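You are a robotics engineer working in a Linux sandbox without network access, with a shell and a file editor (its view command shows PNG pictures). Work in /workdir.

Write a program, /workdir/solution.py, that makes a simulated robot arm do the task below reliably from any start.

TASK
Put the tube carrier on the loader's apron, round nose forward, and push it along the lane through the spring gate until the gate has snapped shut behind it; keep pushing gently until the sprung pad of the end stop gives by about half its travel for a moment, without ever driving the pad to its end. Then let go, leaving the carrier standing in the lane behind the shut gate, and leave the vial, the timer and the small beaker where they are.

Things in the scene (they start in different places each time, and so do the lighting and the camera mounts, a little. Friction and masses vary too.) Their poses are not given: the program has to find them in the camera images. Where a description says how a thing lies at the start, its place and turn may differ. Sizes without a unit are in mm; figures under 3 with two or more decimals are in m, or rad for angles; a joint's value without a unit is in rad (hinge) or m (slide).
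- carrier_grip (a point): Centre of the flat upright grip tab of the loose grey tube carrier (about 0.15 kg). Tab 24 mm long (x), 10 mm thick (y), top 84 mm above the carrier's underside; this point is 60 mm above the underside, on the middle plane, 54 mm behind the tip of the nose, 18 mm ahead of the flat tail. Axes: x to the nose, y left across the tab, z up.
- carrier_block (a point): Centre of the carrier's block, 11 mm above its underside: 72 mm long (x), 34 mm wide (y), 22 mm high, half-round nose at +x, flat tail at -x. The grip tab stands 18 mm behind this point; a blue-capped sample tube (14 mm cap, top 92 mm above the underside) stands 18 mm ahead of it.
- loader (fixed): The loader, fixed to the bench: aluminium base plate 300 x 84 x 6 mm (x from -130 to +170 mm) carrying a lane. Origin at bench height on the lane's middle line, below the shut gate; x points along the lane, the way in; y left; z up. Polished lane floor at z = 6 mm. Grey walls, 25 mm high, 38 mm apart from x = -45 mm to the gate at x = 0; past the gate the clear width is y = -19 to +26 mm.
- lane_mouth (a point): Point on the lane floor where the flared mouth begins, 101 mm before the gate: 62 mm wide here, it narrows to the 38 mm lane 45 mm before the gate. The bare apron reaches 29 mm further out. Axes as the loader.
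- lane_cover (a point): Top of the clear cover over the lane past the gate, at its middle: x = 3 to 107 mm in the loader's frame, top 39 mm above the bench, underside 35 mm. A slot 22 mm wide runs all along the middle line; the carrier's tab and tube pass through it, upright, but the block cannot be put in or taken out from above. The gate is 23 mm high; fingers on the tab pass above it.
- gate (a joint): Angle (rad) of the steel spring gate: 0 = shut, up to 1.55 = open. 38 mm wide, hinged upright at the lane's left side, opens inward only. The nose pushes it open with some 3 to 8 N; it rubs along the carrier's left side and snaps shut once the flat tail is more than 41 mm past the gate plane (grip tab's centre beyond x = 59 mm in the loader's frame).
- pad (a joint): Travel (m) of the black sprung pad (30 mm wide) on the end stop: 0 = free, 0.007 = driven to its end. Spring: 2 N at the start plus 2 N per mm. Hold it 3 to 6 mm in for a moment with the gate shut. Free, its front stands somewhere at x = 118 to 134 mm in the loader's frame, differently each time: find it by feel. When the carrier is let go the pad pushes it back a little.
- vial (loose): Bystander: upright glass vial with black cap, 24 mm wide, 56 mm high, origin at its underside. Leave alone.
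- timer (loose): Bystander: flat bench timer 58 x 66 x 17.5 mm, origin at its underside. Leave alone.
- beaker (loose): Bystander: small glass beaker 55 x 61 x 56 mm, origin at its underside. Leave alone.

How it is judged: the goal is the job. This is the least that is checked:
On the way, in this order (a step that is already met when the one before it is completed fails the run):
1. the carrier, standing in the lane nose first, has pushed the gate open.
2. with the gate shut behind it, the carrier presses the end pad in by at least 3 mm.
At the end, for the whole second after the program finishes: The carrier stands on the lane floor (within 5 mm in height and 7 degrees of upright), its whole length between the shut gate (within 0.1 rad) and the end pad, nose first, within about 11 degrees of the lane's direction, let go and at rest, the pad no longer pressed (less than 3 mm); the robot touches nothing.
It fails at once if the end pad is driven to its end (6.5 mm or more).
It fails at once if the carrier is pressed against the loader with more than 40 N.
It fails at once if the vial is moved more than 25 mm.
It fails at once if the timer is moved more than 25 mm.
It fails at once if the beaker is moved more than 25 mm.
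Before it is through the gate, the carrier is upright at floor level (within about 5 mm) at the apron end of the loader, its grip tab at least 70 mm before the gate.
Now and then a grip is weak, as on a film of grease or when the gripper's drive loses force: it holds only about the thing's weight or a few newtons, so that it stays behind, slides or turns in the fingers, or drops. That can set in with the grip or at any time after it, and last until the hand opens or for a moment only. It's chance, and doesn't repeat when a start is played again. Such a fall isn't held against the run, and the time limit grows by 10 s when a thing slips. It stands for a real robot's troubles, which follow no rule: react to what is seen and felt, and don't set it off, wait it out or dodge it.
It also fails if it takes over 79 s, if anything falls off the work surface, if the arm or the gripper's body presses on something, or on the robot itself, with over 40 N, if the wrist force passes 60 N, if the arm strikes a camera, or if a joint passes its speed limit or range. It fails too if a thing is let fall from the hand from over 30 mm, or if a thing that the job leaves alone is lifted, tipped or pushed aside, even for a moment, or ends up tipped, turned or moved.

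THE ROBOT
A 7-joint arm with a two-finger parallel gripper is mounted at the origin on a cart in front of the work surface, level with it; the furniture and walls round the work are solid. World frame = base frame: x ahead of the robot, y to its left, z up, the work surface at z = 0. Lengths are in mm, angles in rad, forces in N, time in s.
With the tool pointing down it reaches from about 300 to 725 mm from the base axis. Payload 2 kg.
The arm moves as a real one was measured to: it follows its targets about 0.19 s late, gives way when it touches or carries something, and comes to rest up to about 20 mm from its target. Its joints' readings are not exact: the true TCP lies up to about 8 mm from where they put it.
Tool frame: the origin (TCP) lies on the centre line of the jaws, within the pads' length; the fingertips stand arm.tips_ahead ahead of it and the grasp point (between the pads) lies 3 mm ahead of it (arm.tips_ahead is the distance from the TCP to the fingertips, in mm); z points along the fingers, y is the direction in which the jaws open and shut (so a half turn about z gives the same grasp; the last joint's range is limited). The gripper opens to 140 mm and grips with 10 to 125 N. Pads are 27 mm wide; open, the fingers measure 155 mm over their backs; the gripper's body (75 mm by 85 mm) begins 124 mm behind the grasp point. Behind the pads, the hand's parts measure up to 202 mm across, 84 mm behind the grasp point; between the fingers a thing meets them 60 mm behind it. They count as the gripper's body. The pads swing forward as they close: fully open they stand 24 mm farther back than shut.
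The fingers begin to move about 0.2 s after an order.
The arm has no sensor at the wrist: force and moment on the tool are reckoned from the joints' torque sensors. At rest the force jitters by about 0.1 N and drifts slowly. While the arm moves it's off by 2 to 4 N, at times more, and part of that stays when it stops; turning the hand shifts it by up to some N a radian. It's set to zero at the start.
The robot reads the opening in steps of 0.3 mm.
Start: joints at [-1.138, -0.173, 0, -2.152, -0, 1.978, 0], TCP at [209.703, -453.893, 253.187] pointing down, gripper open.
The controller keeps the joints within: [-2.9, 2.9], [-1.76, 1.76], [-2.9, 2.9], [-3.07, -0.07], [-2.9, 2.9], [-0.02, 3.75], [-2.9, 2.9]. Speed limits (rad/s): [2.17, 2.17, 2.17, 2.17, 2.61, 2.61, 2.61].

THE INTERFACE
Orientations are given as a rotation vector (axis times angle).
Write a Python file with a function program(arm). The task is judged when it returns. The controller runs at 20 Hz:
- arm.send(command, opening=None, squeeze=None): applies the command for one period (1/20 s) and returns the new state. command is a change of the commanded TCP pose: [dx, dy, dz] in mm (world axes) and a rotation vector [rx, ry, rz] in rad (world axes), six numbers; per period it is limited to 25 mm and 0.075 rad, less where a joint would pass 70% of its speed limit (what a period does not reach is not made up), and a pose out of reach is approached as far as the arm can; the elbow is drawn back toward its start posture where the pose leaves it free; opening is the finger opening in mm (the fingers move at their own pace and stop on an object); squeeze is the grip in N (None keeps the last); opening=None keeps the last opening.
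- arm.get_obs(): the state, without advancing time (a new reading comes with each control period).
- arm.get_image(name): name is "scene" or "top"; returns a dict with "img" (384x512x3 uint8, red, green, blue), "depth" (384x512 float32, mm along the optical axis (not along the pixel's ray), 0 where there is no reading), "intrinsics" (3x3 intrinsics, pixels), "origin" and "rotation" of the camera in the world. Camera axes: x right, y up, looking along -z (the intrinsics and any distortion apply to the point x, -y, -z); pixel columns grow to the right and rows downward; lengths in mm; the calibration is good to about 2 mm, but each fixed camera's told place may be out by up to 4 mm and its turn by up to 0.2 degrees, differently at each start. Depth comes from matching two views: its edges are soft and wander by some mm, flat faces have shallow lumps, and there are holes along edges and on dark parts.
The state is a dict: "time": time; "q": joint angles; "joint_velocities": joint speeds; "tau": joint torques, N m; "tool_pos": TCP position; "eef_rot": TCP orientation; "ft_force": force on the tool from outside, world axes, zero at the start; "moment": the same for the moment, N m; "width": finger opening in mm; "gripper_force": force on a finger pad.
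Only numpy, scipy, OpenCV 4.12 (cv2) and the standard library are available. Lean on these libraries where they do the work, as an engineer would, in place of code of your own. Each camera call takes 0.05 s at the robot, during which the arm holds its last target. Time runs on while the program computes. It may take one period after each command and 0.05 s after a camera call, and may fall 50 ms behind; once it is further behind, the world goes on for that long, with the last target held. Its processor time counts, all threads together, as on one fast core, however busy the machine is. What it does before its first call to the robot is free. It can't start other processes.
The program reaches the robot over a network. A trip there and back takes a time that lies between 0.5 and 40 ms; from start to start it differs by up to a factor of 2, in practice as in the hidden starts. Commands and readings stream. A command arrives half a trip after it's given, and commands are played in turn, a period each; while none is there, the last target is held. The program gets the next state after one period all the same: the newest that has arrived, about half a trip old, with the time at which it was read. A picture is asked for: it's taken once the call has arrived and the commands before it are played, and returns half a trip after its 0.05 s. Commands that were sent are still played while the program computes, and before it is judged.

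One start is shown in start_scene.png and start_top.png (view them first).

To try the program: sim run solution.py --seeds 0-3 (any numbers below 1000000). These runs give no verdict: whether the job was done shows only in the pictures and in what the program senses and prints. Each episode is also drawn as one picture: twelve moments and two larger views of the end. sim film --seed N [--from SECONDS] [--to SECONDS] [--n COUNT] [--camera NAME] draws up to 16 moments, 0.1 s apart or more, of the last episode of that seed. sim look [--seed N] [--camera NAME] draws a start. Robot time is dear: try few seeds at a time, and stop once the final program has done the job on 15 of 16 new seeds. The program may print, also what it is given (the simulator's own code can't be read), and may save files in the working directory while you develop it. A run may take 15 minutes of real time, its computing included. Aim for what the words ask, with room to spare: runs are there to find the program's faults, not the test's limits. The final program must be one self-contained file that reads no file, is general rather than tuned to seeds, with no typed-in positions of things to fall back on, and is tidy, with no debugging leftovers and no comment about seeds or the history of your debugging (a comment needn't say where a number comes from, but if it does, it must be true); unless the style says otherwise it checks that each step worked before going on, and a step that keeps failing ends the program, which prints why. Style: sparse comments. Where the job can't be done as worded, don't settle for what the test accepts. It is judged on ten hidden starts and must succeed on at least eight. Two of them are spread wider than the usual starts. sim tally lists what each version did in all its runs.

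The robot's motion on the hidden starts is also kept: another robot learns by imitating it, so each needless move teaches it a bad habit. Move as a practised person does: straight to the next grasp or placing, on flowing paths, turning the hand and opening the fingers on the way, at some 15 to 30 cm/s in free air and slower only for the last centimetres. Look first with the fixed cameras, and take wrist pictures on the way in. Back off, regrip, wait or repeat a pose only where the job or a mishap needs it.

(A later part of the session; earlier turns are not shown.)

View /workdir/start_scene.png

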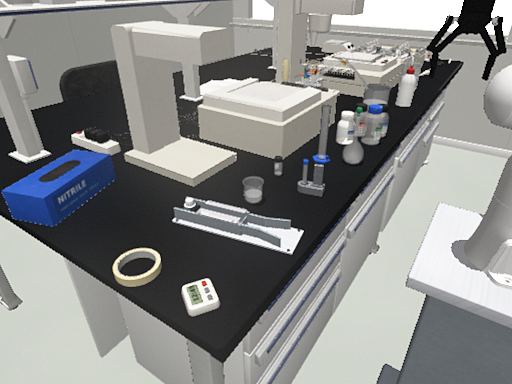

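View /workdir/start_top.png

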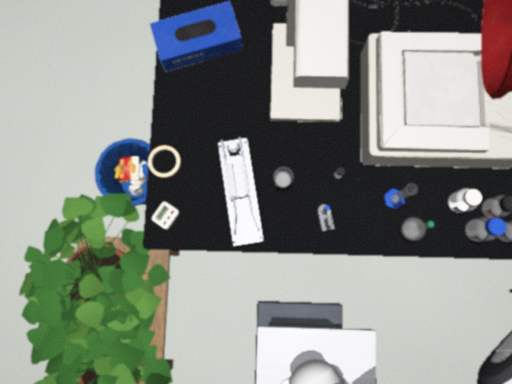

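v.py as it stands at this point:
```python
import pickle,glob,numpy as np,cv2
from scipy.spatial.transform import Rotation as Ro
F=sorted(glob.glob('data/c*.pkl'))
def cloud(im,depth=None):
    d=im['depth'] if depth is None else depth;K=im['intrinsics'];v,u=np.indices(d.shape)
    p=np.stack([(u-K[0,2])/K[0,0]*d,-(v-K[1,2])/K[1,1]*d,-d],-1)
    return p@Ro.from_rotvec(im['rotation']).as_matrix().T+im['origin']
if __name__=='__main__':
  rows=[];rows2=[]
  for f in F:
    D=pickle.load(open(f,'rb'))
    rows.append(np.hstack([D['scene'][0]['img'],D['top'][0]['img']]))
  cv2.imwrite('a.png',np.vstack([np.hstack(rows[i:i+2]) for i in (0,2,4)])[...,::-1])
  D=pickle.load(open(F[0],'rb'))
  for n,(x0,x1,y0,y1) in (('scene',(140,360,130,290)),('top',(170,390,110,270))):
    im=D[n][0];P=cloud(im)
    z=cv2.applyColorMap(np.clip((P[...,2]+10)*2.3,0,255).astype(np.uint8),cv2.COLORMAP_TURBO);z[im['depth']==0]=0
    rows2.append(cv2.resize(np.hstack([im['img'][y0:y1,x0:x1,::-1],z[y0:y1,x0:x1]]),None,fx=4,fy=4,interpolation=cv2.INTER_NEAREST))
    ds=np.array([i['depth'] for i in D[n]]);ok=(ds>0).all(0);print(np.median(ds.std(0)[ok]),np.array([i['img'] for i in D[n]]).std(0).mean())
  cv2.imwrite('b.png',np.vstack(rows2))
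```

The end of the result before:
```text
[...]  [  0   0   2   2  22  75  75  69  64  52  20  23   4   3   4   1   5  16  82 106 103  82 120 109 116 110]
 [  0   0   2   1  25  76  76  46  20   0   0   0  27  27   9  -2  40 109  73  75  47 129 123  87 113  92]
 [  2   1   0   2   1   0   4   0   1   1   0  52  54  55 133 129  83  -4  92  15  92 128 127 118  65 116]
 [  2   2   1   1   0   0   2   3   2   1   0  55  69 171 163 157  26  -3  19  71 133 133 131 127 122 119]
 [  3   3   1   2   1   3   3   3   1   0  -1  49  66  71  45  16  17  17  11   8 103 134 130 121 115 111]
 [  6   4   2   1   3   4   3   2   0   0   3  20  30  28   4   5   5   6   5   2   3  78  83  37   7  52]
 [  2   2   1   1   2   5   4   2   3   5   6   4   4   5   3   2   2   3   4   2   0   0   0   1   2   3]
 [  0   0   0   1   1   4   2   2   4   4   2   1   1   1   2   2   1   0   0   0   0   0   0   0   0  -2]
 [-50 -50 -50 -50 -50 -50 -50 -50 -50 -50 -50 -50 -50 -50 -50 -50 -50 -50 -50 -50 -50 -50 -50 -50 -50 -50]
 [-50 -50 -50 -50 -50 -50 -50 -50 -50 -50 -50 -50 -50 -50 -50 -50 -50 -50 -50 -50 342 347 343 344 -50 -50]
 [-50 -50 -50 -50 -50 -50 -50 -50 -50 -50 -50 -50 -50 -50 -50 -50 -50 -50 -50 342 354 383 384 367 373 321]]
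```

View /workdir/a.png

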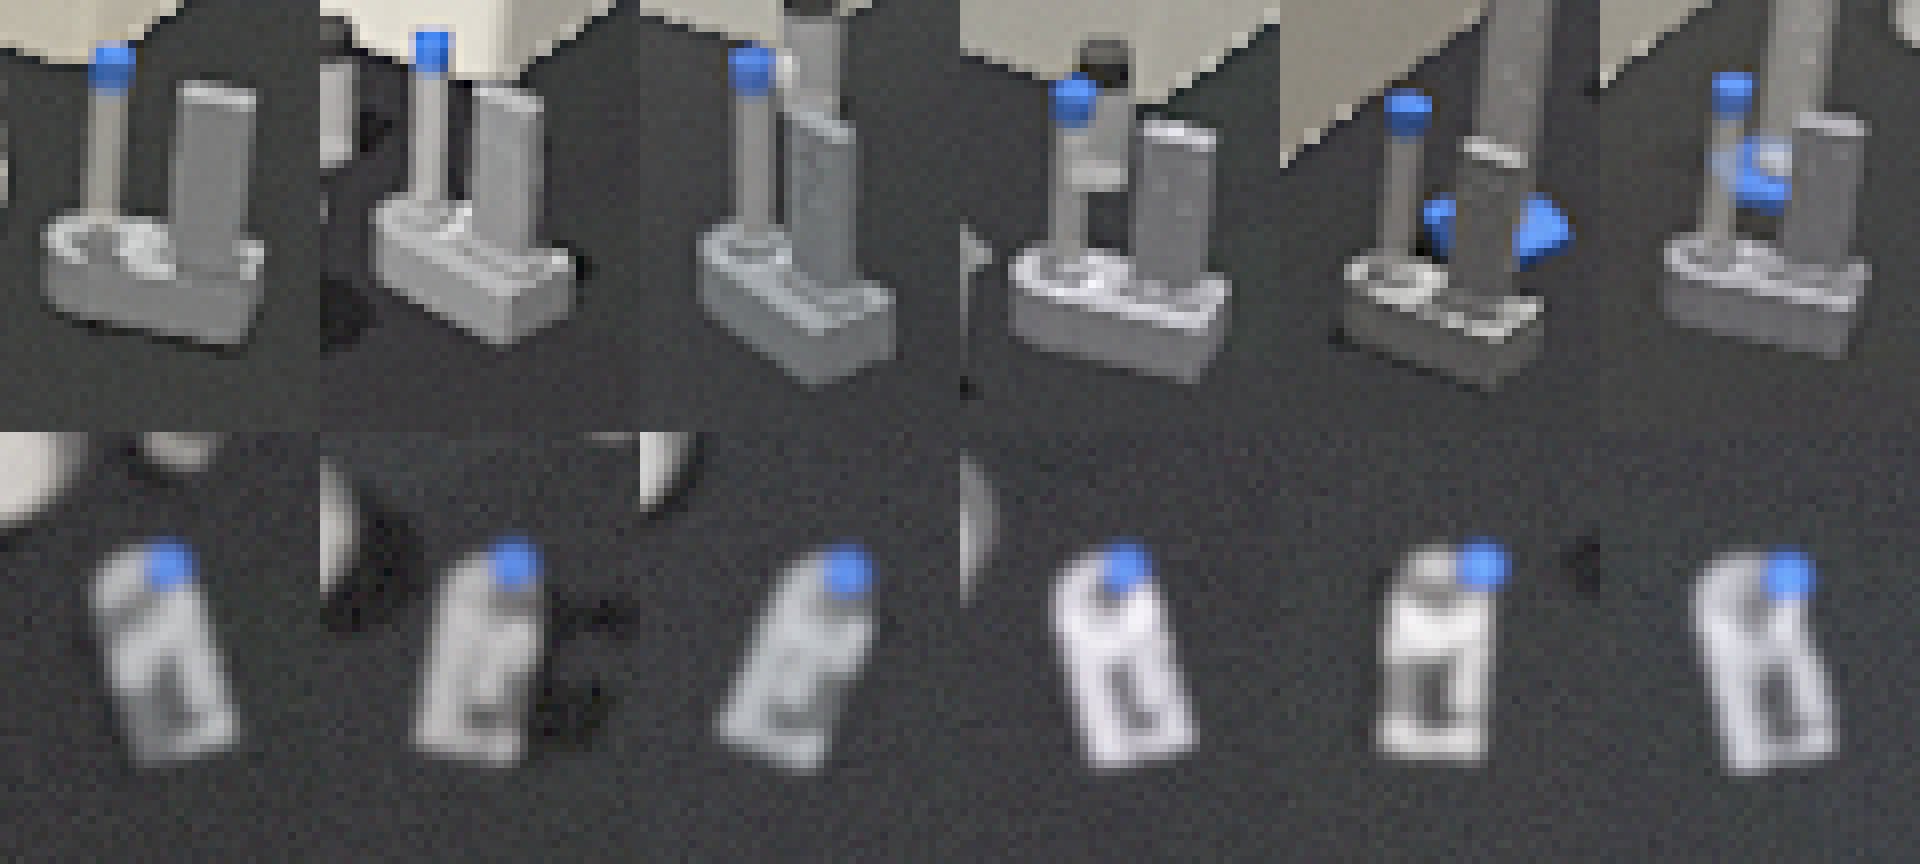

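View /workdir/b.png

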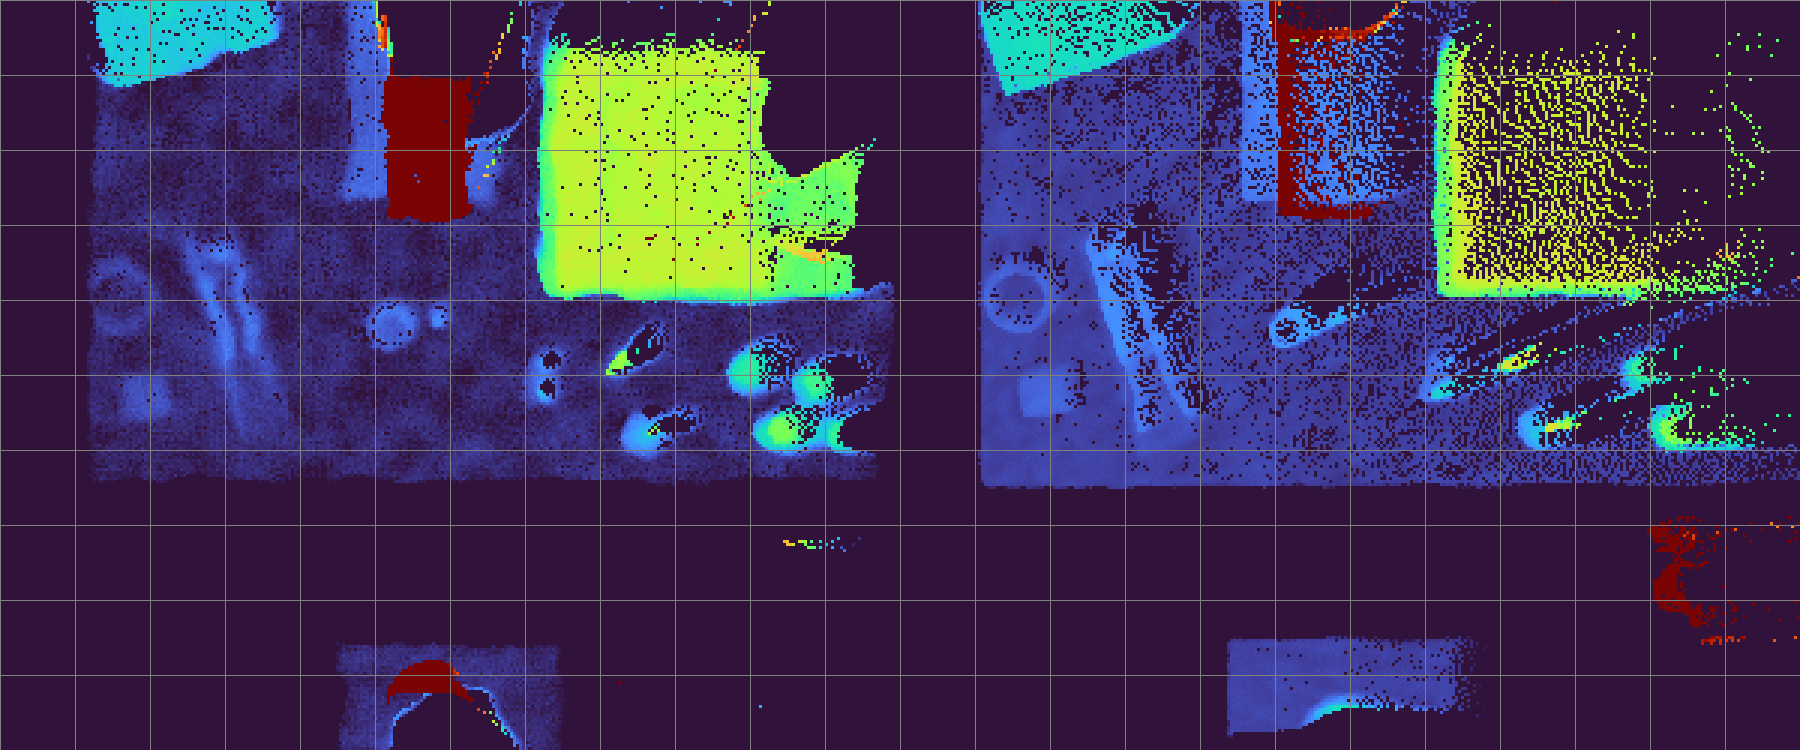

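```bash
cd /workdir; cat > per.py <<'E'
import cv2
import numpy as np
from scipy import ndimage
from scipy.optimize import least_squares
from scipy.spatial.transform import Rotation

CAP_AHEAD, CAP_Z = 36.0, 87.0
FLOOR_Z = 6.0


class Failure(Exception):
    pass


def rot_z(yaw):
    return Rotation.from_euler("z", yaw).as_matrix()


def to_world(pose, points):
    return np.asarray(points, float) @ rot_z(pose[2]).T + [pose[0], pose[1], 0.0]


def to_local(pose, points):
    return (np.asarray(points, float) - [pose[0], pose[1], 0.0]) @ rot_z(pose[2])


class View:
    def __init__(self, shot):
        self.rgb = shot["img"].astype(np.float32)
        self.grey = self.rgb.mean(axis=2)
        self.depth = shot["depth"]
        self.K = np.asarray(shot["intrinsics"], float)
        self.origin = np.asarray(shot["origin"], float)
        self.R = Rotation.from_rotvec(shot["rotation"]).as_matrix() * [1, -1, -1]

    def project(self, points):
        p = (np.asarray(points) - self.origin) @ self.R @ self.K.T
        return p[..., :2] / p[..., 2:]

    def ray(self, uv):
        uv = np.asarray(uv, float)
        return np.concatenate([uv, np.ones_like(uv[..., :1])], -1) @ (self.R @ np.linalg.inv(self.K)).T

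    def at_height(self, uv, z):
        ray = self.ray(uv)
        return self.origin + ray * (z - self.origin[2]) / ray[..., 2:]

    def cloud(self):
        v, u = np.indices(self.depth.shape)
        depth = np.where(self.depth > 0, self.depth, np.nan)
        return self.origin + self.ray(np.dstack([u, v])) * depth[..., None]

    def mm_per_px(self, point):
        return (point - self.origin) @ self.R[:, 2] / self.K[0, 0]

    def sample(self, image, uv):
        return ndimage.map_coordinates(image, [uv[..., 1], uv[..., 0]], order=1, mode="nearest")

    def blue_spots(self):
        """Centre and area in pixels of every small blue patch."""
        blue = self.rgb[..., 2] - self.rgb[..., :2].max(axis=2)
        mask = (blue > 22) & (blue > 0.2 * self.rgb[..., 2])
        count, labels, stats, _ = cv2.connectedComponentsWithStats(mask.astype(np.uint8))
        spots = []
        for i in range(1, count):
            x, y, w, h, area = stats[i]
            if 5 <= area <= 150:
                box = np.s_[y:y + h, x:x + w]
                weight = (labels[box] == i) * blue[box]
                weight = np.minimum(weight / (0.7 * weight.max()), 1.0)
                v, u = ndimage.center_of_mass(weight)
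                spots.append((np.array([x + u, y + v]), weight.sum()))
        return spots


def find_loader(top):
    """Rough pose of the loader: the low, bright 300 x 84 mm rectangle."""
    step = 5.0
    x, y = np.meshgrid(np.arange(200, 950, step), np.arange(-600, 750, step), indexing="ij")
    uv = top.project(np.dstack([x, y, np.full_like(x, FLOOR_Z)]))
    height = top.sample(np.nan_to_num(top.cloud()[..., 2]), uv)
    grey = top.sample(top.grey, uv)
    low = (height > -25) & (height < 60)
    bright = ((grey > np.median(grey[low]) + 60) & low).astype(np.float32)
    gx, gy = np.meshgrid(*[np.arange(-35, 36) * step] * 2, indexing="ij")
    best = (-np.inf,)
    for yaw in np.radians(np.arange(-90, 90, 4)):
        along = np.abs(gx * np.cos(yaw) + gy * np.sin(yaw))
        across = np.abs(gy * np.cos(yaw) - gx * np.sin(yaw))
        plate = (along < 150) & (across < 42)
        rim = (along < 168) & (across < 60) & ~plate
        kernel = (plate / plate.sum() - rim / rim.sum()).astype(np.float32)
        _, score, _, (j, i) = cv2.minMaxLoc(cv2.filter2D(bright, -1, kernel))
        best = max(best, (score, x[i, j], y[i, j], yaw))
    if best[0] < 0.5:
        raise Failure("the loader is not in sight")
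    pose = np.array(best[1:])
    local = to_local(pose, np.dstack([x, y, height]))
    lane = (np.abs(local[..., 0]) < 150) & (np.abs(local[..., 1]) < 30)
    if np.sum((height[lane] - height[lane].mean()) * local[lane, 0]) < 0:
        pose[2] += np.pi
    pose[:2] = to_world(pose, [-20, 0, 0])[:2]
    return pose


def fit_plate(view, pose):
    """Refine the loader's pose on the outline of its base plate in one view."""
    eye = to_local(pose, view.origin)
    sides = [((-130, -36), (-130, 36), (-1, 0))]
    for s in (1, -1):
        hidden = s * eye[1] < -0.4 * eye[2]
        sides.append(((-126, 42 * s), (-112 if hidden else 160, 42 * s), (0, s)))
    points, normals = [], []
    for a, b, normal in sides:
        z = 0.0 if (eye[:2] - a) @ normal > 0.4 * eye[2] else FLOOR_Z
        for p in np.linspace(a, b, int(np.linalg.norm(np.subtract(a, b)) / 4) + 1):
            points.append([*p, z])
            normals.append([*normal, 0])
    points, normals = np.array(points), np.array(normals, float)
    for reach in (16, 8):
        offsets = np.arange(-reach, reach + 0.1, 0.5)
        probes = points[:, None] + offsets[:, None] * normals[:, None]
        profile = view.sample(view.grey, view.project(to_world(pose, probes)))
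        dark = np.percentile(profile, 15)
        level = np.minimum((profile.max(axis=1, keepdims=True) + dark) / 2, dark + 90)
        falls = (profile[:, :-1] > level) & (profile[:, 1:] <= level) & (level > dark + 20)
        ok = np.flatnonzero(falls.any(axis=1))
        if len(ok) < len(points) / 3:
            raise Failure("the loader's outline is unclear")
        k = falls.shape[1] - 1 - falls[ok, ::-1].argmax(axis=1)
        shift = offsets[k] + 0.5 * (profile[ok, k] - level[ok, 0]) / (profile[ok, k] - profile[ok, k + 1])
        edges = to_world(pose, points[ok] + shift[:, None] * normals[ok])
        fit = least_squares(lambda p: np.sum((to_local(p, edges) - points[ok]) * normals[ok], axis=1),
                            pose, loss="soft_l1" if reach > 8 else "cauchy", x_scale=[1, 1, 0.01])
        pose = fit.x
        print('   plate',len(ok),len(points),np.median(abs(fit.fun)).round(2),[np.median(fit.fun[(normals[ok]==n).all(1)]).round(1) for n in ([-1,0,0],[0,1,0],[0,-1,0])])
    return pose


def carrier_parts():
    """Block, tab and tube as convex point sets, with the origin under the grip point."""
    arc = np.linspace(-np.pi, np.pi, 25)
    circle = np.c_[np.cos(arc), np.sin(arc)]
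    outlines = [(np.r_[17 * circle + [37, 0], [[-18, 17], [-18, -17]]], 0, 22),
                (np.array([[12, 5], [12, -5], [-12, 5], [-12, -5]]), 22, 84),
                (6.5 * circle + [CAP_AHEAD, 0], 22, 92)]
    return [np.array([[*p, z] for p in outline for z in (z0, z1)]) for outline, z0, z1 in outlines]


def find_caps(top, scene):
    """Points at which both cameras see a blue spot of the cap's size."""
    caps = []
    in_scene = scene.blue_spots()
    for uv, area in top.blue_spots():
        for uv2, area2 in in_scene:
            a, b = top.ray(uv), scene.ray(uv2)
            s, t = np.linalg.lstsq(np.c_[a, -b], scene.origin - top.origin, rcond=None)[0]
            p, q = top.origin + s * a, scene.origin + t * b
            sizes = area * top.mm_per_px(p) ** 2, area2 * scene.mm_per_px(p) ** 2
            if np.linalg.norm(p - q) < 18 and abs(p[2] - CAP_Z) < 22 and max(sizes) < 400:
                print('   cap',p.round(1),q.round(1),np.round(sizes))
                caps.append((uv, uv2))
    return caps


def fit_carrier(top, cap_uv, base_z):
    """Pose of the upright carrier under a cap, from its silhouette, and how well it matches."""
    cap = top.at_height(cap_uv, base_z + CAP_Z + 2)
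    corner = np.round(cap_uv).astype(int) - 32
    patch = cv2.getRectSubPix(top.rgb.max(axis=2), (65, 65), tuple(map(float, corner + 32)))
    dark = np.percentile(patch, 25)
    seen = np.clip((patch - dark - 8) / 55, 0, 1)
    parts = [part + [0, 0, base_z] for part in carrier_parts()]

    def draw(pose):
        canvas = np.zeros((260, 260), np.uint8)
        for part in parts:
            uv = (top.project(to_world(pose, part)) - corner + 0.5) * 4 - 0.5
            cv2.fillConvexPoly(canvas, cv2.convexHull(np.int32(uv * 16)), 255, cv2.LINE_AA, 4)
        small = cv2.resize(canvas, (65, 65), interpolation=cv2.INTER_AREA) / np.float32(255)
        return cv2.GaussianBlur(small, (0, 0), 0.7)

    def score(pose):
        shape = draw(pose)
        rim = cv2.dilate(shape, np.ones((5, 5), np.uint8)) - shape
        return np.sum(shape * seen) / shape.sum() - np.sum(rim * seen) / rim.sum()

    start = max((np.array([cap[0] - CAP_AHEAD * np.cos(a), cap[1] - CAP_AHEAD * np.sin(a), a])
                 for a in np.radians(np.arange(-180, 180, 8))), key=score)
    near = cv2.dilate(draw(start), np.ones((5, 5), np.uint8)) > 0.1

    def misfit(pose):
        tied = (to_world(pose, [CAP_AHEAD, 0, 0]) - cap)[:2]
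        return np.r_[(draw(pose) - seen)[near], 0.5 * tied]

    def slopes(pose):
        return np.transpose([(misfit(pose + d) - misfit(pose - d)) / (2 * d.sum())
                             for d in np.diag([0.7, 0.7, 0.02])])

    pose = least_squares(misfit, start, slopes, x_scale=[1, 1, 0.03], max_nfev=8).x
    return pose, score(pose)
E
cat > tp.py <<'E'
from per import *
import pickle,glob,time,sys
T=[]
for f in sorted(glob.glob(sys.argv[1] if len(sys.argv)>1 else 'data/c*.pkl')):
    D=pickle.load(open(f,'rb'));t=time.process_time()
    top,sc=View(D['top'][0]),View(D['scene'][0])
    p0=find_loader(top);t1=time.process_time();p1=fit_plate(top,p0);p2=fit_plate(sc,p1)
    print(p0.round(3),p1.round(3),p2.round(3), to_local(p1,to_world(p2,[-100,0,0])).round(1),np.degrees(p2[2]-p1[2]))
    for a,b in find_caps(top,sc):
        c,s=fit_carrier(top,a,0);print(' carrier',c.round(2),round(s,2),(sc.at_height(b,CAP_Z)-to_world(c,[36,0,87])).round(1), (to_world(p2,[-100,0,0])-to_world(p1,[-100,0,0])).round(1))
    print(' t',t1-t,time.process_time()-t1)
    row=[]
    for V,p in((top,p1),(sc,p2)):
        im=cv2.resize((255*(V.rgb[...,::-1]/255)**.7).astype(np.uint8),None,fx=5,fy=5,interpolation=cv2.INTER_NEAREST)
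        P=lambda x:np.int32((V.project(x)+.5)*5)
        for z in(0,6):cv2.polylines(im,[P(to_world(p,[[-130,42,z],[170,42,z],[170,-42,z],[-130,-42,z]]))],True,(0,0,255) if z else (0,255,0))
        for q in carrier_parts():cv2.polylines(im,[cv2.convexHull(P(to_world(c,q)))],True,(0,255,255))
        for x,w in((to_world(p,[-60,0,0]),440),(to_world(c,[18,0,40]),240)):
            row.append(cv2.getRectSubPix(im,(w,300),tuple(map(float,P(x)))))
    T.append(np.hstack(row))
cv2.imwrite('a.png',np.vstack(T))
E
OMP_NUM_THREADS=1 python3 tp.py
```

View /workdir/a.png

```text
   plate 161 163 1.7 [np.float64(0.0), np.float64(2.1), np.float64(1.6)]
   plate 158 163 0.64 [np.float64(-0.0), np.float64(3.0), np.float64(0.4)]
   plate 93 95 0.59 [np.float64(-0.0), np.float64(-0.3), np.float64(-3.4)]
   plate 90 95 0.45 [np.float64(-0.0), np.float64(-0.2), np.float64(-1.8)]
[508.419 288.816   0.593] [507.278 287.934   0.575] [512.133 286.72    0.574] [-96.6  -3.5   0. ] -0.06453019704671212
   cap [527.4  11.1  85.6] [527.9  11.3  85.6] [212. 168.]
 carrier [4.9289e+02 1.7300e+00 2.5000e-01] 0.73 [-1.1  3.   0. ] [ 4.8 -1.1  0. ]
 t 1.1289850220000002 0.20698576999999974
   plate 163 163 1.07 [np.float64(-0.1), np.float64(1.1), np.float64(1.8)]
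   plate 163 163 0.75 [np.float64(0.0), np.float64(0.5), np.float64(2.7)]
   plate 95 95 0.22 [np.float64(0.0), np.float64(-0.1), np.float64(-0.9)]
   plate 95 95 0.25 [np.float64(-0.0), np.float64(-0.1), np.float64(-0.6)]
[5.05304e+02 2.51527e+02 1.75000e-01] [5.03205e+02 2.51742e+02 1.91000e-01] [4.97843e+02 2.55853e+02 1.89000e-01] [-104.5    5.3    0. ] -0.11500148710021764
   cap [569.8  -4.6  77.5] [566.2  -6.5  76.9] [232. 146.]
 carrier [ 5.3387e+02  5.4800e+00 -2.3000e-01] 0.72 [-13.   13.3   0. ] [-5.4  4.3  0. ]
 t 0.7312948850000001 0.13012174999999981
   plate 163 163 2.78 [np.float64(-0.0), np.float64(2.9), np.float64(2.8)]
   plate 163 163 0.77 [np.float64(-0.0), np.float64(4.7), np.float64(0.3)]
   plate 95 95 0.17 [np.float64(-0.0), np.float64(-0.0), np.float64(-2.4)]
   plate 95 95 0.15 [np.float64(-0.0), np.float64(-0.0), np.float64(-1.7)]
[5.10304e+02 2.96527e+02 1.75000e-01] [5.05921e+02 2.93025e+02 1.55000e-01] [5.00284e+02 2.92372e+02 1.54000e-01] [-105.7    0.3    0. ] -0.019378476882329042
   cap [539.9  30.6  85.6] [534.   27.6  84.8] [226. 189.]
 carrier [ 5.0734e+02  4.5920e+01 -4.0000e-01] 0.72 [-8.6 -0.5  0. ] [-5.6 -0.6  0. ]
 t 0.6724128510000003 0.14667710600000028
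   plate 163 163 2.56 [np.float64(0.0), np.float64(2.7), np.float64(2.6)]
   plate 163 163 2.03 [np.float64(0.1), np.float64(2.4), np.float64(2.5)]
   plate 94 95 0.41 [np.float64(0.0), np.float64(-0.1), np.float64(-5.0)]
   plate 95 95 0.4 [np.float64(0.0), np.float64(-0.0), np.float64(-2.9)]
[5.21456e+02 1.72508e+02 3.84000e-01] [5.18364e+02 1.68293e+02 4.31000e-01] [5.23154e+02 1.69279e+02 4.12000e-01] [-95.2   0.8   0. ] -1.0721719626480184
   cap [556.7  15.   86.9] [558.8  16.1  87.2] [225. 189.]
 carrier [5.2172e+02 6.5600e+00 2.3000e-01] 0.69 [2.3 0.8 0. ] [4.  2.7 0. ]
 t 0.6688633519999998 0.12939940100000058
   plate 163 163 2.49 [np.float64(0.0), np.float64(2.6), np.float64(2.4)]
   plate 163 163 0.49 [np.float64(0.0), np.float64(4.2), np.float64(0.3)]
   plate 93 95 0.3 [np.float64(0.0), np.float64(-0.1), np.float64(-2.2)]
   plate 95 95 0.37 [np.float64(-0.0), np.float64(-0.1), np.float64(-2.4)]
[5.25594e+02 2.75162e+02 2.44000e-01] [5.24489e+02 2.71290e+02 2.76000e-01] [5.30802e+02 2.70802e+02 2.82000e-01] [-94.1  -2.8   0. ] 0.3302740233128939
   cap [ 510.6 -122.2   90. ] [ 515.6 -120.3   90.5] [256. 175.]
 carrier [ 4.7549e+02 -1.1936e+02 -1.2000e-01] 0.71 [ 7.6 -4.   0. ] [ 6.5 -1.   0. ]
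 t 0.6720786089999997 0.13415526999999994
   plate 163 163 2.37 [np.float64(-0.0), np.float64(2.4), np.float64(2.4)]
   plate 163 163 0.52 [np.float64(0.0), np.float64(4.1), np.float64(0.3)]
   plate 93 95 0.37 [np.float64(0.0), np.float64(-0.0), np.float64(-2.4)]
   plate 95 95 0.29 [np.float64(0.0), np.float64(-0.0), np.float64(-2.2)]
[5.20304e+02 2.11527e+02 1.75000e-01] [5.16391e+02 2.11124e+02 1.82000e-01] [5.22129e+02 2.09203e+02 1.90000e-01] [-94.7  -3.7   0. ] 0.45466274447981286
   cap [ 486.8 -107.5   90.7] [ 490.8 -106.    90.9] [246. 180.]
 carrier [ 4.5152e+02 -1.1494e+02  1.6000e-01] 0.72 [ 6.9 -4.6 -0. ] [ 5.9 -2.7  0. ]
 t 0.6666923379999998 0.12945053000000062
```

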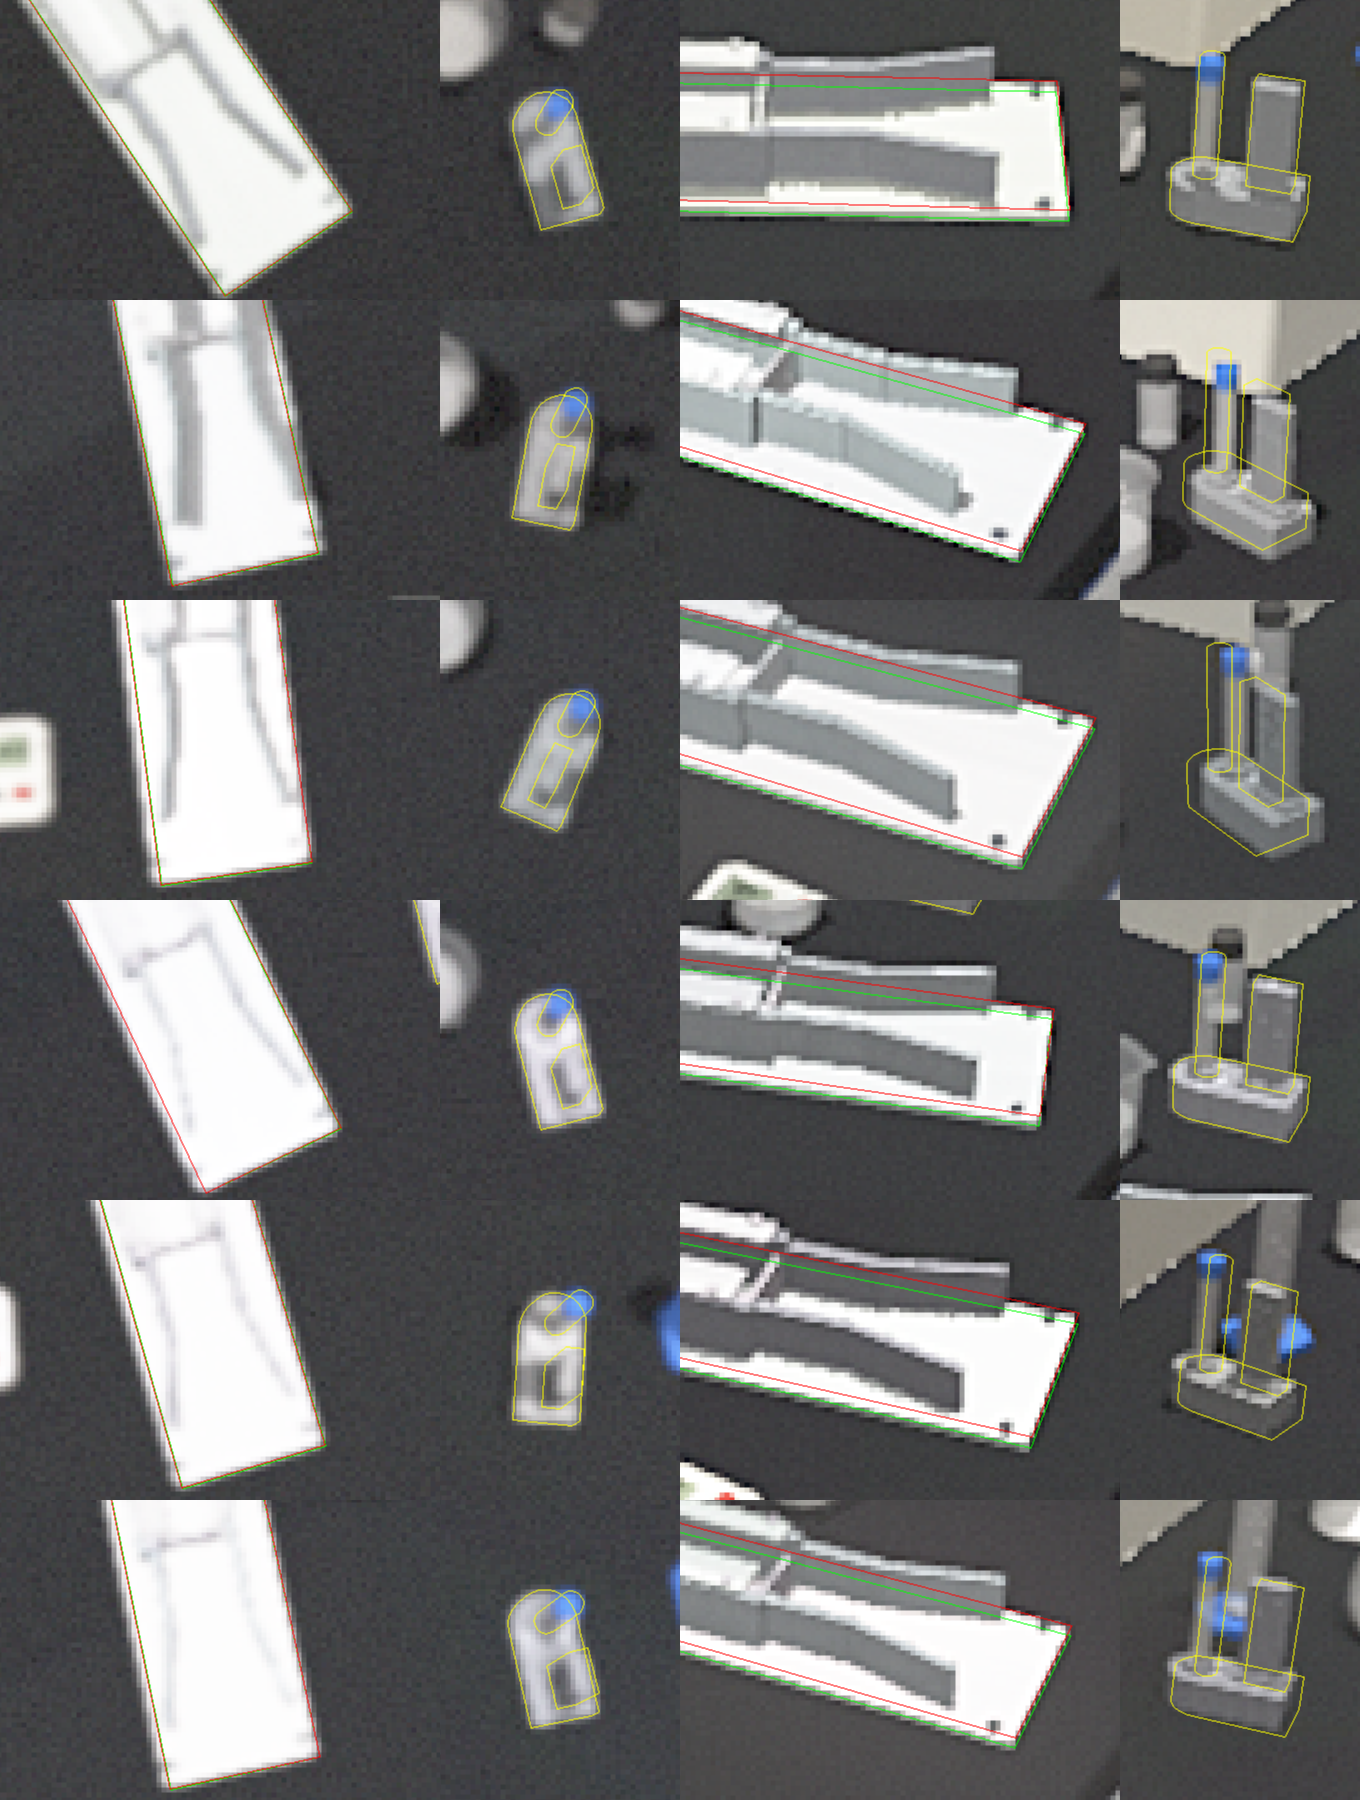

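```bash
cd /workdir; cat > dyn.py <<'E'
import numpy as np, pickle
from scipy.spatial.transform import Rotation as Ro
def program(arm):
    o=arm.get_obs();L=[];S={'p':o['tool_pos'].copy(),'R':Ro.from_rotvec(o['eef_rot'])}
    def down(y):return Ro.from_euler('z',y)*Ro.from_rotvec([np.pi,0,0])
    def go(p,yaw,T,hold,lin=False,op=None):
        p0,R0=S['p'].copy(),S['R'];dr=(down(yaw)*R0.inv()).as_rotvec();n=int(T*20)
        for i in range(1,n+int(hold*20)+1):
            u=min(i/n,1);s=u if lin else u**3*(10-15*u+6*u*u)
            pn=p0+s*(np.array(p)-p0);Rn=Ro.from_rotvec(dr*s)*R0
            o=arm.send(np.r_[pn-S['p'],(Rn*S['R'].inv()).as_rotvec()],opening=op);S['p'],S['R']=pn,Rn
            L.append(np.r_[o['time'],pn,o['tool_pos']-pn,np.degrees((Ro.from_rotvec(o['eef_rot'])*Rn.inv()).as_rotvec()),o['ft_force'],o['width']])
    go([470,-50,240],0,2.5,1,op=45)
    go([470,-50,140],0,1,1.5)
    go([400,230,130],.3,2,1.5)
    go([500,260,130],.3,2,0,True)
    go([560,280,130],.3,3,0,True)
    go([580,286,130],.3,3,1,True)
    go([580,276,130],.3,2,1,True)
    go([570,273,130],.3,2,1,True,op=0)
    np.set_printoptions(precision=1,suppress=True,linewidth=200,threshold=100000)
    print(np.array(L)[::4])
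E
sim run dyn.py --seeds 0
```

```text
seed 0: ran (25.8 s)
  peaks (forces smoothed over 0.04 s; joint_speed as a share of its limit): {'wrist_N': 1.07, 'joint_speed': 0.24}
  printed:
    [[   0.1  209.  -452.4  251.7   -0.    -0.     0.    -0.    -0.    -0.     0.1   -0.    -0.   140. ]
     [   0.2  211.3 -449.   251.6   -2.2   -3.4    0.1    0.     0.    -0.6   -0.    -0.3   -0.4  130.2]
     [   0.5  220.4 -434.8  251.2   -9.7  -15.7   -0.7    0.1    0.1   -2.6   -1.1   -1.8   -0.3   80.2]
     [   0.7  238.9 -406.4  250.3  -17.3  -32.1   -3.     0.4    0.4   -5.    -0.7   -0.8    0.2   45. ]
     [   0.8  266.4 -363.9  249.1  -24.4  -47.2   -2.8    0.3    0.9   -7.1   -0.8   -0.7    0.5   45. ]
     [   1.1  301.  -310.6  247.6  -28.6  -57.1   -1.2    0.2    1.    -8.7   -2.5   -0.1   -1.6   45. ]
     [   1.2  339.5 -251.2  245.8  -30.5  -60.5    0.    -0.     1.    -9.6   -3.6   -1.8    0.5   45. ]
     [   1.4  378.  -191.9  244.1  -31.2  -57.9    0.6   -0.2    0.9   -9.7   -4.    -0.4   -1.1   45. ]
     [   1.6  412.6 -138.5  242.6  -31.6  -50.1    0.6   -0.4    1.    -8.9   -2.5    0.9   -3.2   45. ]
     [   1.9  440.2  -96.   241.3  -33.   -39.2    0.2   -0.9    0.9   -7.4   -5.9   -1.2   -1.1   45. ]
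     [   2.   458.6  -67.6  240.5  -28.3  -27.     0.6   -1.1    0.5   -5.4   -6.1   -0.8   -2.    45. ]
     [   2.2  467.8  -53.4  240.1  -19.5  -13.6   -0.3   -0.6    0.4   -3.3   -9.    -1.3   -0.8   45. ]
     [   2.5  470.   -50.   240.   -11.7   -2.2   -1.7   -0.     0.5   -1.7   -7.9   -1.6   -1.5   45. ]
     [   2.6  470.   -50.   240.    -8.4    2.1   -2.1    0.2    0.5   -1.1   -6.4   -2.6   -1.6   45. ]
     [   2.9  470.   -50.   240.    -8.3    1.2   -1.7    0.3    0.5   -0.9   -7.1   -3.1   -1.7   45. ]
     [   3.   470.   -50.   240.    -8.3    1.    -1.4    0.3    0.5   -0.7   -6.1   -2.5   -1.8   45. ]
     [   3.2  470.   -50.   240.    -8.4    1.1   -1.3    0.4    0.5   -0.5   -5.9   -2.9   -1.6   45. ]
     [   3.5  470.   -50.   240.    -8.5    1.1   -1.3    0.4    0.5   -0.3   -6.6   -2.8   -1.5   45. ]
     [   3.6  470.   -50.   237.3   -8.6    1.     1.4    0.5    0.5   -0.1   -6.9   -2.6   -1.7   45. ]
     [   3.9  470.   -50.   216.5   -7.     0.9   20.3    0.5    0.4    0.1   -7.8   -3.4    0.    45. ]
     [   4.   470.   -50.   180.7   -3.8    0.4   37.5    0.6    0.2    0.2   -8.4   -0.3   -0.1   45. ]
     [   4.2  470.   -50.   150.4   -3.8    0.2   31.     0.6    0.4    0.2   -5.4   -2.8   -0.1   45. ]
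     [   4.5  470.   -50.   140.1   -5.1    0.5    9.4    0.7    0.8    0.3   -7.5   -2.7   -2.7   45. ]
     [   4.7  470.   -50.   140.    -5.2    0.7   -1.1    0.8    0.9    0.3   -8.6   -2.8   -0.6   45. ]
     [   4.8  470.   -50.   140.    -4.5    0.8   -0.8    0.7    0.8    0.3   -8.6   -2.8   -0.1   45. ]
     [   5.   470.   -50.   140.    -4.4    0.8   -0.7    0.7    0.8    0.3   -8.9   -2.7   -0.2   45. ]
     [   5.2  470.   -50.   140.    -4.4    0.8   -0.7    0.7    0.8    0.3   -9.1   -3.    -0.1   45. ]
     [   5.5  470.   -50.   140.    -4.3    0.8   -0.6    0.7    0.8    0.3   -9.    -2.8   -0.1   45. ]
     [   5.7  470.   -50.   140.    -4.3    0.8   -0.5    0.7    0.8    0.3   -9.    -2.8   -0.2   45. ]
     [   5.8  470.   -50.   140.    -4.3    0.8   -0.4    0.7    0.8    0.3   -8.9   -2.8   -0.4   45. ]
     [   6.   470.   -50.   140.    -4.3    0.7   -0.4    0.7    0.8    0.3   -8.8   -2.9   -0.4   45. ]
     [   6.2  468.9  -45.5  139.8   -3.1   -3.5   -0.2    0.7    0.8    0.    -8.7   -3.1   -0.7   45. ]
     [   6.5  464.5  -27.9  139.2    1.4  -16.3    0.2    0.7    0.8   -0.7   -8.    -3.    -0.    45. ]
     [   6.7  456.2    5.4  138.     7.1  -33.    -1.5    0.7    1.2   -1.6   -7.5   -3.    -0.6   45. ]
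     [   6.8  444.7   51.2  136.4   11.6  -45.8   -2.3    0.3    1.4   -2.2   -7.8   -2.5   -2.3   45. ]
     [   7.   431.7  103.1  134.5   13.3  -51.4   -1.3   -0.4    1.3   -2.3   -8.9   -4.    -0.8   45. ]
     [   7.2  419.3  152.9  132.8   11.9  -48.9   -0.4   -0.7    1.1   -2.1   -7.3   -4.6   -3.5   45. ]
     [   7.5  409.2  193.1  131.3    8.2  -41.     0.3   -0.9    0.8   -1.5   -7.1   -5.5   -3.    45. ]
     [   7.7  402.8  218.7  130.4    1.7  -30.6    1.1   -1.     0.4   -0.7   -7.4   -3.2   -1.3   45. ]
     [   7.8  400.3  228.9  130.    -4.1  -19.3    1.3   -1.     0.1    0.    -7.5   -3.6   -0.5   45. ]
     [   8.1  400.   230.   130.    -6.7  -10.5    0.8   -0.9    0.2    0.5   -7.5   -3.3   -0.6   45. ]
     [   8.2  400.   230.   130.    -6.8   -8.7    0.3   -0.7    0.3    0.5   -8.1   -4.2   -0.1   45. ]
     [   8.4  400.   230.   130.    -6.7   -8.7    0.3   -0.5    0.4    0.4   -8.2   -4.1    0.4   45. ]
     [   8.7  400.   230.   130.    -7.    -8.     0.4   -0.4    0.5    0.4   -8.3   -4.4    0.1   45. ]
     [   8.8  400.   230.   130.    -7.4   -7.2    0.5   -0.2    0.5    0.3   -8.2   -4.    -0.    45. ]
     [   9.1  400.   230.   130.    -7.8   -6.6    0.5   -0.1    0.6    0.3   -9.    -4.8   -0.3   45. ]
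     [   9.2  400.   230.   130.    -8.    -6.2    0.5    0.     0.7    0.2   -9.    -4.8    0.2   45. ]
     [   9.4  400.   230.   130.    -8.1   -6.1    0.5    0.     0.7    0.2   -8.9   -4.7    0.1   45. ]
     [   9.7  407.5  232.2  130.   -15.2   -8.3    0.6    0.     0.7    0.2   -9.5   -5.6    0.2   45. ]
     [   9.8  417.5  235.2  130.   -18.8   -9.5    1.8    0.1    0.5    0.3   -8.3   -5.2    0.9   45. ]
     [  10.1  427.5  238.2  130.   -18.4   -9.5    1.9    0.2    0.3    0.2  -10.5   -4.3    0.    45. ]
     [  10.2  437.5  241.2  130.   -17.8   -9.     1.2    0.3    0.3    0.2   -8.4   -4.7   -0.7   45. ]
     [  10.4  447.5  244.2  130.   -17.1   -8.4    0.8    0.4    0.2    0.2   -8.9   -3.1   -1.    45. ]
     [  10.7  457.5  247.2  130.   -16.3   -7.7    0.7    0.5   -0.     0.2   -8.3   -4.6   -0.1   45. ]
     [  10.8  467.5  250.2  130.   -15.4   -7.     0.4    0.7   -0.2    0.2   -9.5   -3.3    1.1   45. ]
     [  11.1  477.5  253.2  130.   -14.4   -6.3    0.1    0.8   -0.5    0.1   -8.7   -4.1   -1.8   45. ]
     [  11.2  487.5  256.2  130.   -13.3   -5.5   -0.2    1.    -0.7    0.   -10.8   -4.8   -2.3   45. ]
     [  11.4  497.5  259.2  130.   -13.3   -5.2   -0.4    1.    -0.7   -0.1   -9.8   -4.2   -2.3   45. ]
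     [  11.7  503.   261.   130.    -9.1   -3.9   -0.4    1.    -0.7   -0.2   -9.2   -3.6   -0.5   45. ]
     [  11.8  507.   262.3  130.    -7.    -3.1   -1.1    1.    -0.7   -0.2   -7.8   -4.4   -1.8   45. ]
     [  12.1  511.   263.7  130.    -7.    -2.9   -1.1    1.    -0.6   -0.3   -7.7   -4.6   -2.5   45. ]
     [  12.2  515.   265.   130.    -7.2   -2.8   -0.8    1.    -0.6   -0.3   -8.4   -3.5   -1.6   45. ]
     [  12.4  519.   266.3  130.    -7.3   -2.8   -0.7    1.    -0.6   -0.4   -9.4   -3.2   -1.4   45. ]
     [  12.7  523.   267.7  130.    -7.3   -2.8   -0.8    1.    -0.6   -0.4   -8.1   -3.    -1.1   45. ]
     [  12.8  527.   269.   130.    -7.3   -2.8   -0.8    1.    -0.6   -0.5   -7.6   -2.9   -0.7   45. ]
     [  13.1  531.   270.3  130.    -7.4   -2.7   -0.8    1.    -0.6   -0.5   -7.1   -4.4   -0.6   45. ]
     [  13.2  535.   271.7  130.    -7.4   -2.8   -0.8    1.    -0.6   -0.6   -8.6   -4.7   -1.1   45. ]
     [  13.4  539.   273.   130.    -7.5   -2.7   -0.8    1.    -0.6   -0.7  -11.    -3.8   -0.4   45. ]
     [  13.7  543.   274.3  130.    -7.5   -2.7   -0.8    1.    -0.6   -0.7  -10.2   -5.4   -1.5   45. ]
     [  13.8  547.   275.7  130.    -7.5   -2.7   -0.8    1.    -0.6   -0.8   -9.1   -4.2   -0.4   45. ]
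     [  14.1  551.   277.   130.    -7.5   -2.7   -0.8    1.    -0.6   -0.8  -10.    -2.7   -0.6   45. ]
     [  14.2  555.   278.3  130.    -7.6   -2.7   -0.7    1.    -0.6   -0.9  -10.1   -3.1   -0.1   45. ]
     [  14.4  559.   279.7  130.    -7.6   -2.7   -0.8    1.    -0.6   -0.9   -9.8   -4.6   -0.6   45. ]
     [  14.7  561.   280.3  130.    -5.7   -2.1   -0.8    1.    -0.6   -1.    -9.4   -4.9   -1.8   45. ]
     [  14.8  562.3  280.7  130.    -4.6   -1.7   -1.1    0.9   -0.6   -1.    -9.2   -4.6   -1.7   45. ]
     [  15.1  563.7  281.1  130.    -4.6   -1.6   -1.1    0.9   -0.6   -1.    -9.3   -4.8   -1.3   45. ]
     [  15.2  565.   281.5  130.    -4.6   -1.7   -0.9    0.9   -0.6   -1.    -9.7   -5.    -0.7   45. ]
     [  15.4  566.3  281.9  130.    -4.6   -1.8   -0.9    0.9   -0.6   -1.    -9.8   -5.1   -1.4   45. ]
     [  15.7  567.7  282.3  130.    -4.5   -1.8   -0.9    0.9   -0.6   -1.    -8.8   -5.5   -1.7   45. ]
     [  15.8  569.   282.7  130.    -4.5   -1.9   -0.9    0.9   -0.6   -1.    -9.4   -4.8   -1.6   45. ]
     [  16.1  570.3  283.1  130.    -4.5   -1.9   -0.9    0.9   -0.6   -1.    -9.3   -3.8   -1.5   45. ]
     [  16.2  571.7  283.5  130.    -4.5   -1.9   -0.9    0.8   -0.6   -0.9   -9.3   -3.8   -1.    45. ]
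     [  16.4  573.   283.9  130.    -4.5   -2.    -0.9    0.8   -0.6   -0.9   -9.5   -3.7   -1.3   45. ]
     [  16.6  574.3  284.3  130.    -4.5   -2.    -0.9    0.8   -0.6   -0.9   -9.4   -2.9   -1.6   45. ]
     [  16.9  575.7  284.7  130.    -4.5   -2.1   -1.     0.8   -0.6   -0.9   -9.4   -3.    -1.8   45. ]
     [  17.1  577.   285.1  130.    -4.4   -2.1   -0.9    0.8   -0.6   -0.9   -8.8   -3.9   -1.2   45. ]
     [  17.2  578.3  285.5  130.    -4.4   -2.1   -0.9    0.8   -0.6   -0.9   -9.4   -4.1   -1.4   45. ]
     [  17.4  579.7  285.9  130.    -4.4   -2.2   -1.     0.8   -0.6   -0.9   -9.4   -5.6   -1.7   45. ]
     [  17.6  580.   286.   130.    -3.5   -1.9   -1.     0.8   -0.6   -0.9  -10.    -6.2   -3.5   45. ]
     [  17.9  580.   286.   130.    -2.9   -1.7   -1.1    0.8   -0.6   -0.9  -10.5   -5.    -3.2   45. ]
     [  18.1  580.   286.   130.    -2.9   -1.7   -1.1    0.8   -0.6   -0.9  -10.1   -5.1   -2.8   45. ]
     [  18.2  580.   286.   130.    -2.8   -1.7   -1.1    0.8   -0.6   -0.9  -10.2   -5.1   -2.9   45. ]
     [  18.4  580.   286.   130.    -2.8   -1.7   -1.1    0.8   -0.6   -0.9  -10.2   -5.3   -2.9   45. ]
     [  18.6  580.   285.2  130.    -2.8   -1.    -1.1    0.8   -0.6   -0.9  -10.2   -5.1   -2.9   45. ]
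     [  18.9  580.   284.2  130.    -2.5   -0.6   -1.1    0.8   -0.6   -0.9  -10.1   -5.2   -3.    45. ]
     [  19.1  580.   283.2  130.    -2.1   -0.4   -1.1    0.7   -0.6   -0.9   -8.7   -5.8   -3.    45. ]
     [  19.2  580.   282.2  130.    -1.8   -0.2   -1.1    0.7   -0.7   -0.9   -8.8   -4.7   -2.7   45. ]
     [  19.4  580.   281.2  130.    -1.5    0.1   -1.1    0.7   -0.7   -0.9   -9.2   -4.9   -3.1   45. ]
     [  19.6  580.   280.2  130.    -1.1    0.3   -1.1    0.7   -0.7   -0.9   -8.5   -3.9   -2.1   45. ]
     [  19.9  580.   279.2  130.    -0.8    0.6   -1.1    0.6   -0.7   -0.9   -8.6   -4.1   -2.    45. ]
     [  20.1  580.   278.2  130.    -0.4    0.9   -1.1    0.6   -0.7   -0.9   -8.6   -3.4   -1.4   45. ]
     [  20.2  580.   277.2  130.    -0.1    1.1   -1.1    0.6   -0.7   -0.9   -8.5   -3.3   -1.7   45. ]
     [  20.4  580.   276.2  130.     0.2    1.4   -1.1    0.6   -0.7   -0.8   -8.1   -4.    -1.8   45. ]
     [  20.6  580.   276.   130.     0.6    1.    -1.1    0.5   -0.7   -0.8   -7.2   -3.9   -1.9   45. ]
     [  20.9  580.   276.   130.     0.6    0.8   -1.2    0.5   -0.7   -0.8   -7.4   -3.7   -1.6   45. ]
     [  21.1  580.   276.   130.     0.6    0.8   -1.2    0.5   -0.7   -0.8   -7.4   -3.7   -1.7   45. ]
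     [  21.2  580.   276.   130.     0.6    0.8   -1.2    0.5   -0.7   -0.8   -7.4   -3.7   -1.7   45. ]
     [  21.4  580.   276.   130.     0.6    0.8   -1.1    0.5   -0.7   -0.8   -7.3   -3.6   -1.6   45. ]
     [  21.6  579.2  275.8  130.     1.4    1.    -1.1    0.5   -0.7   -0.8   -7.3   -3.5   -1.7   45. ]
     [  21.9  578.2  275.5  130.     2.4    1.3   -1.2    0.5   -0.7   -0.8   -7.2   -3.4   -1.6   10.1]
     [  22.1  577.2  275.2  130.     3.3    1.6   -1.2    0.5   -0.7   -0.8   -7.4   -3.4   -1.5    0. ]
     [  22.2  576.2  274.9  130.     4.2    1.8   -1.3    0.5   -0.7   -0.8   -7.7   -3.3   -1.7    0. ]
     [  22.4  575.2  274.6  130.     4.6    1.8   -2.     0.5   -0.6   -0.8   -7.1   -2.8   -1.2    0. ]
     [  22.6  574.2  274.3  130.     4.9    1.8   -2.7    0.5   -0.5   -0.8   -7.3   -3.5   -1.6    0. ]
     [  22.9  573.2  274.   130.     5.3    1.8   -3.3    0.4   -0.5   -0.8   -7.1   -2.9   -1.6    0. ]
     [  23.1  572.2  273.7  130.     5.7    1.8   -4.     0.4   -0.4   -0.8   -7.4   -4.    -0.9    0. ]
     [  23.2  571.2  273.4  130.     6.     1.8   -4.7    0.3   -0.3   -0.8   -7.8   -3.7   -1.     0. ]
     [  23.4  570.2  273.1  130.     6.4    1.8   -5.3    0.3   -0.2   -0.8   -7.9   -3.3   -1.1    0. ]
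     [  23.6  570.   273.   130.     5.7    1.5   -5.5    0.3   -0.2   -0.8   -8.1   -4.6   -1.     0. ]
     [  23.9  570.   273.   130.     5.3    1.3   -5.2    0.3   -0.2   -0.8   -8.    -4.5   -1.3    0. ]
     [  24.1  570.   273.   130.     5.2    1.2   -5.2    0.3   -0.2   -0.8   -7.9   -4.5   -1.7    0. ]
     [  24.2  570.   273.   130.     5.2    1.2   -5.2    0.3   -0.2   -0.8   -7.7   -4.6   -1.5    0. ]
     [  24.4  570.   273.   130.     5.2    1.2   -5.2    0.3   -0.2   -0.8   -7.7   -4.7   -1.6    0. ]]
seed 0 drawn, picture: /workdir/pics/film_7_0.png
1 run
```

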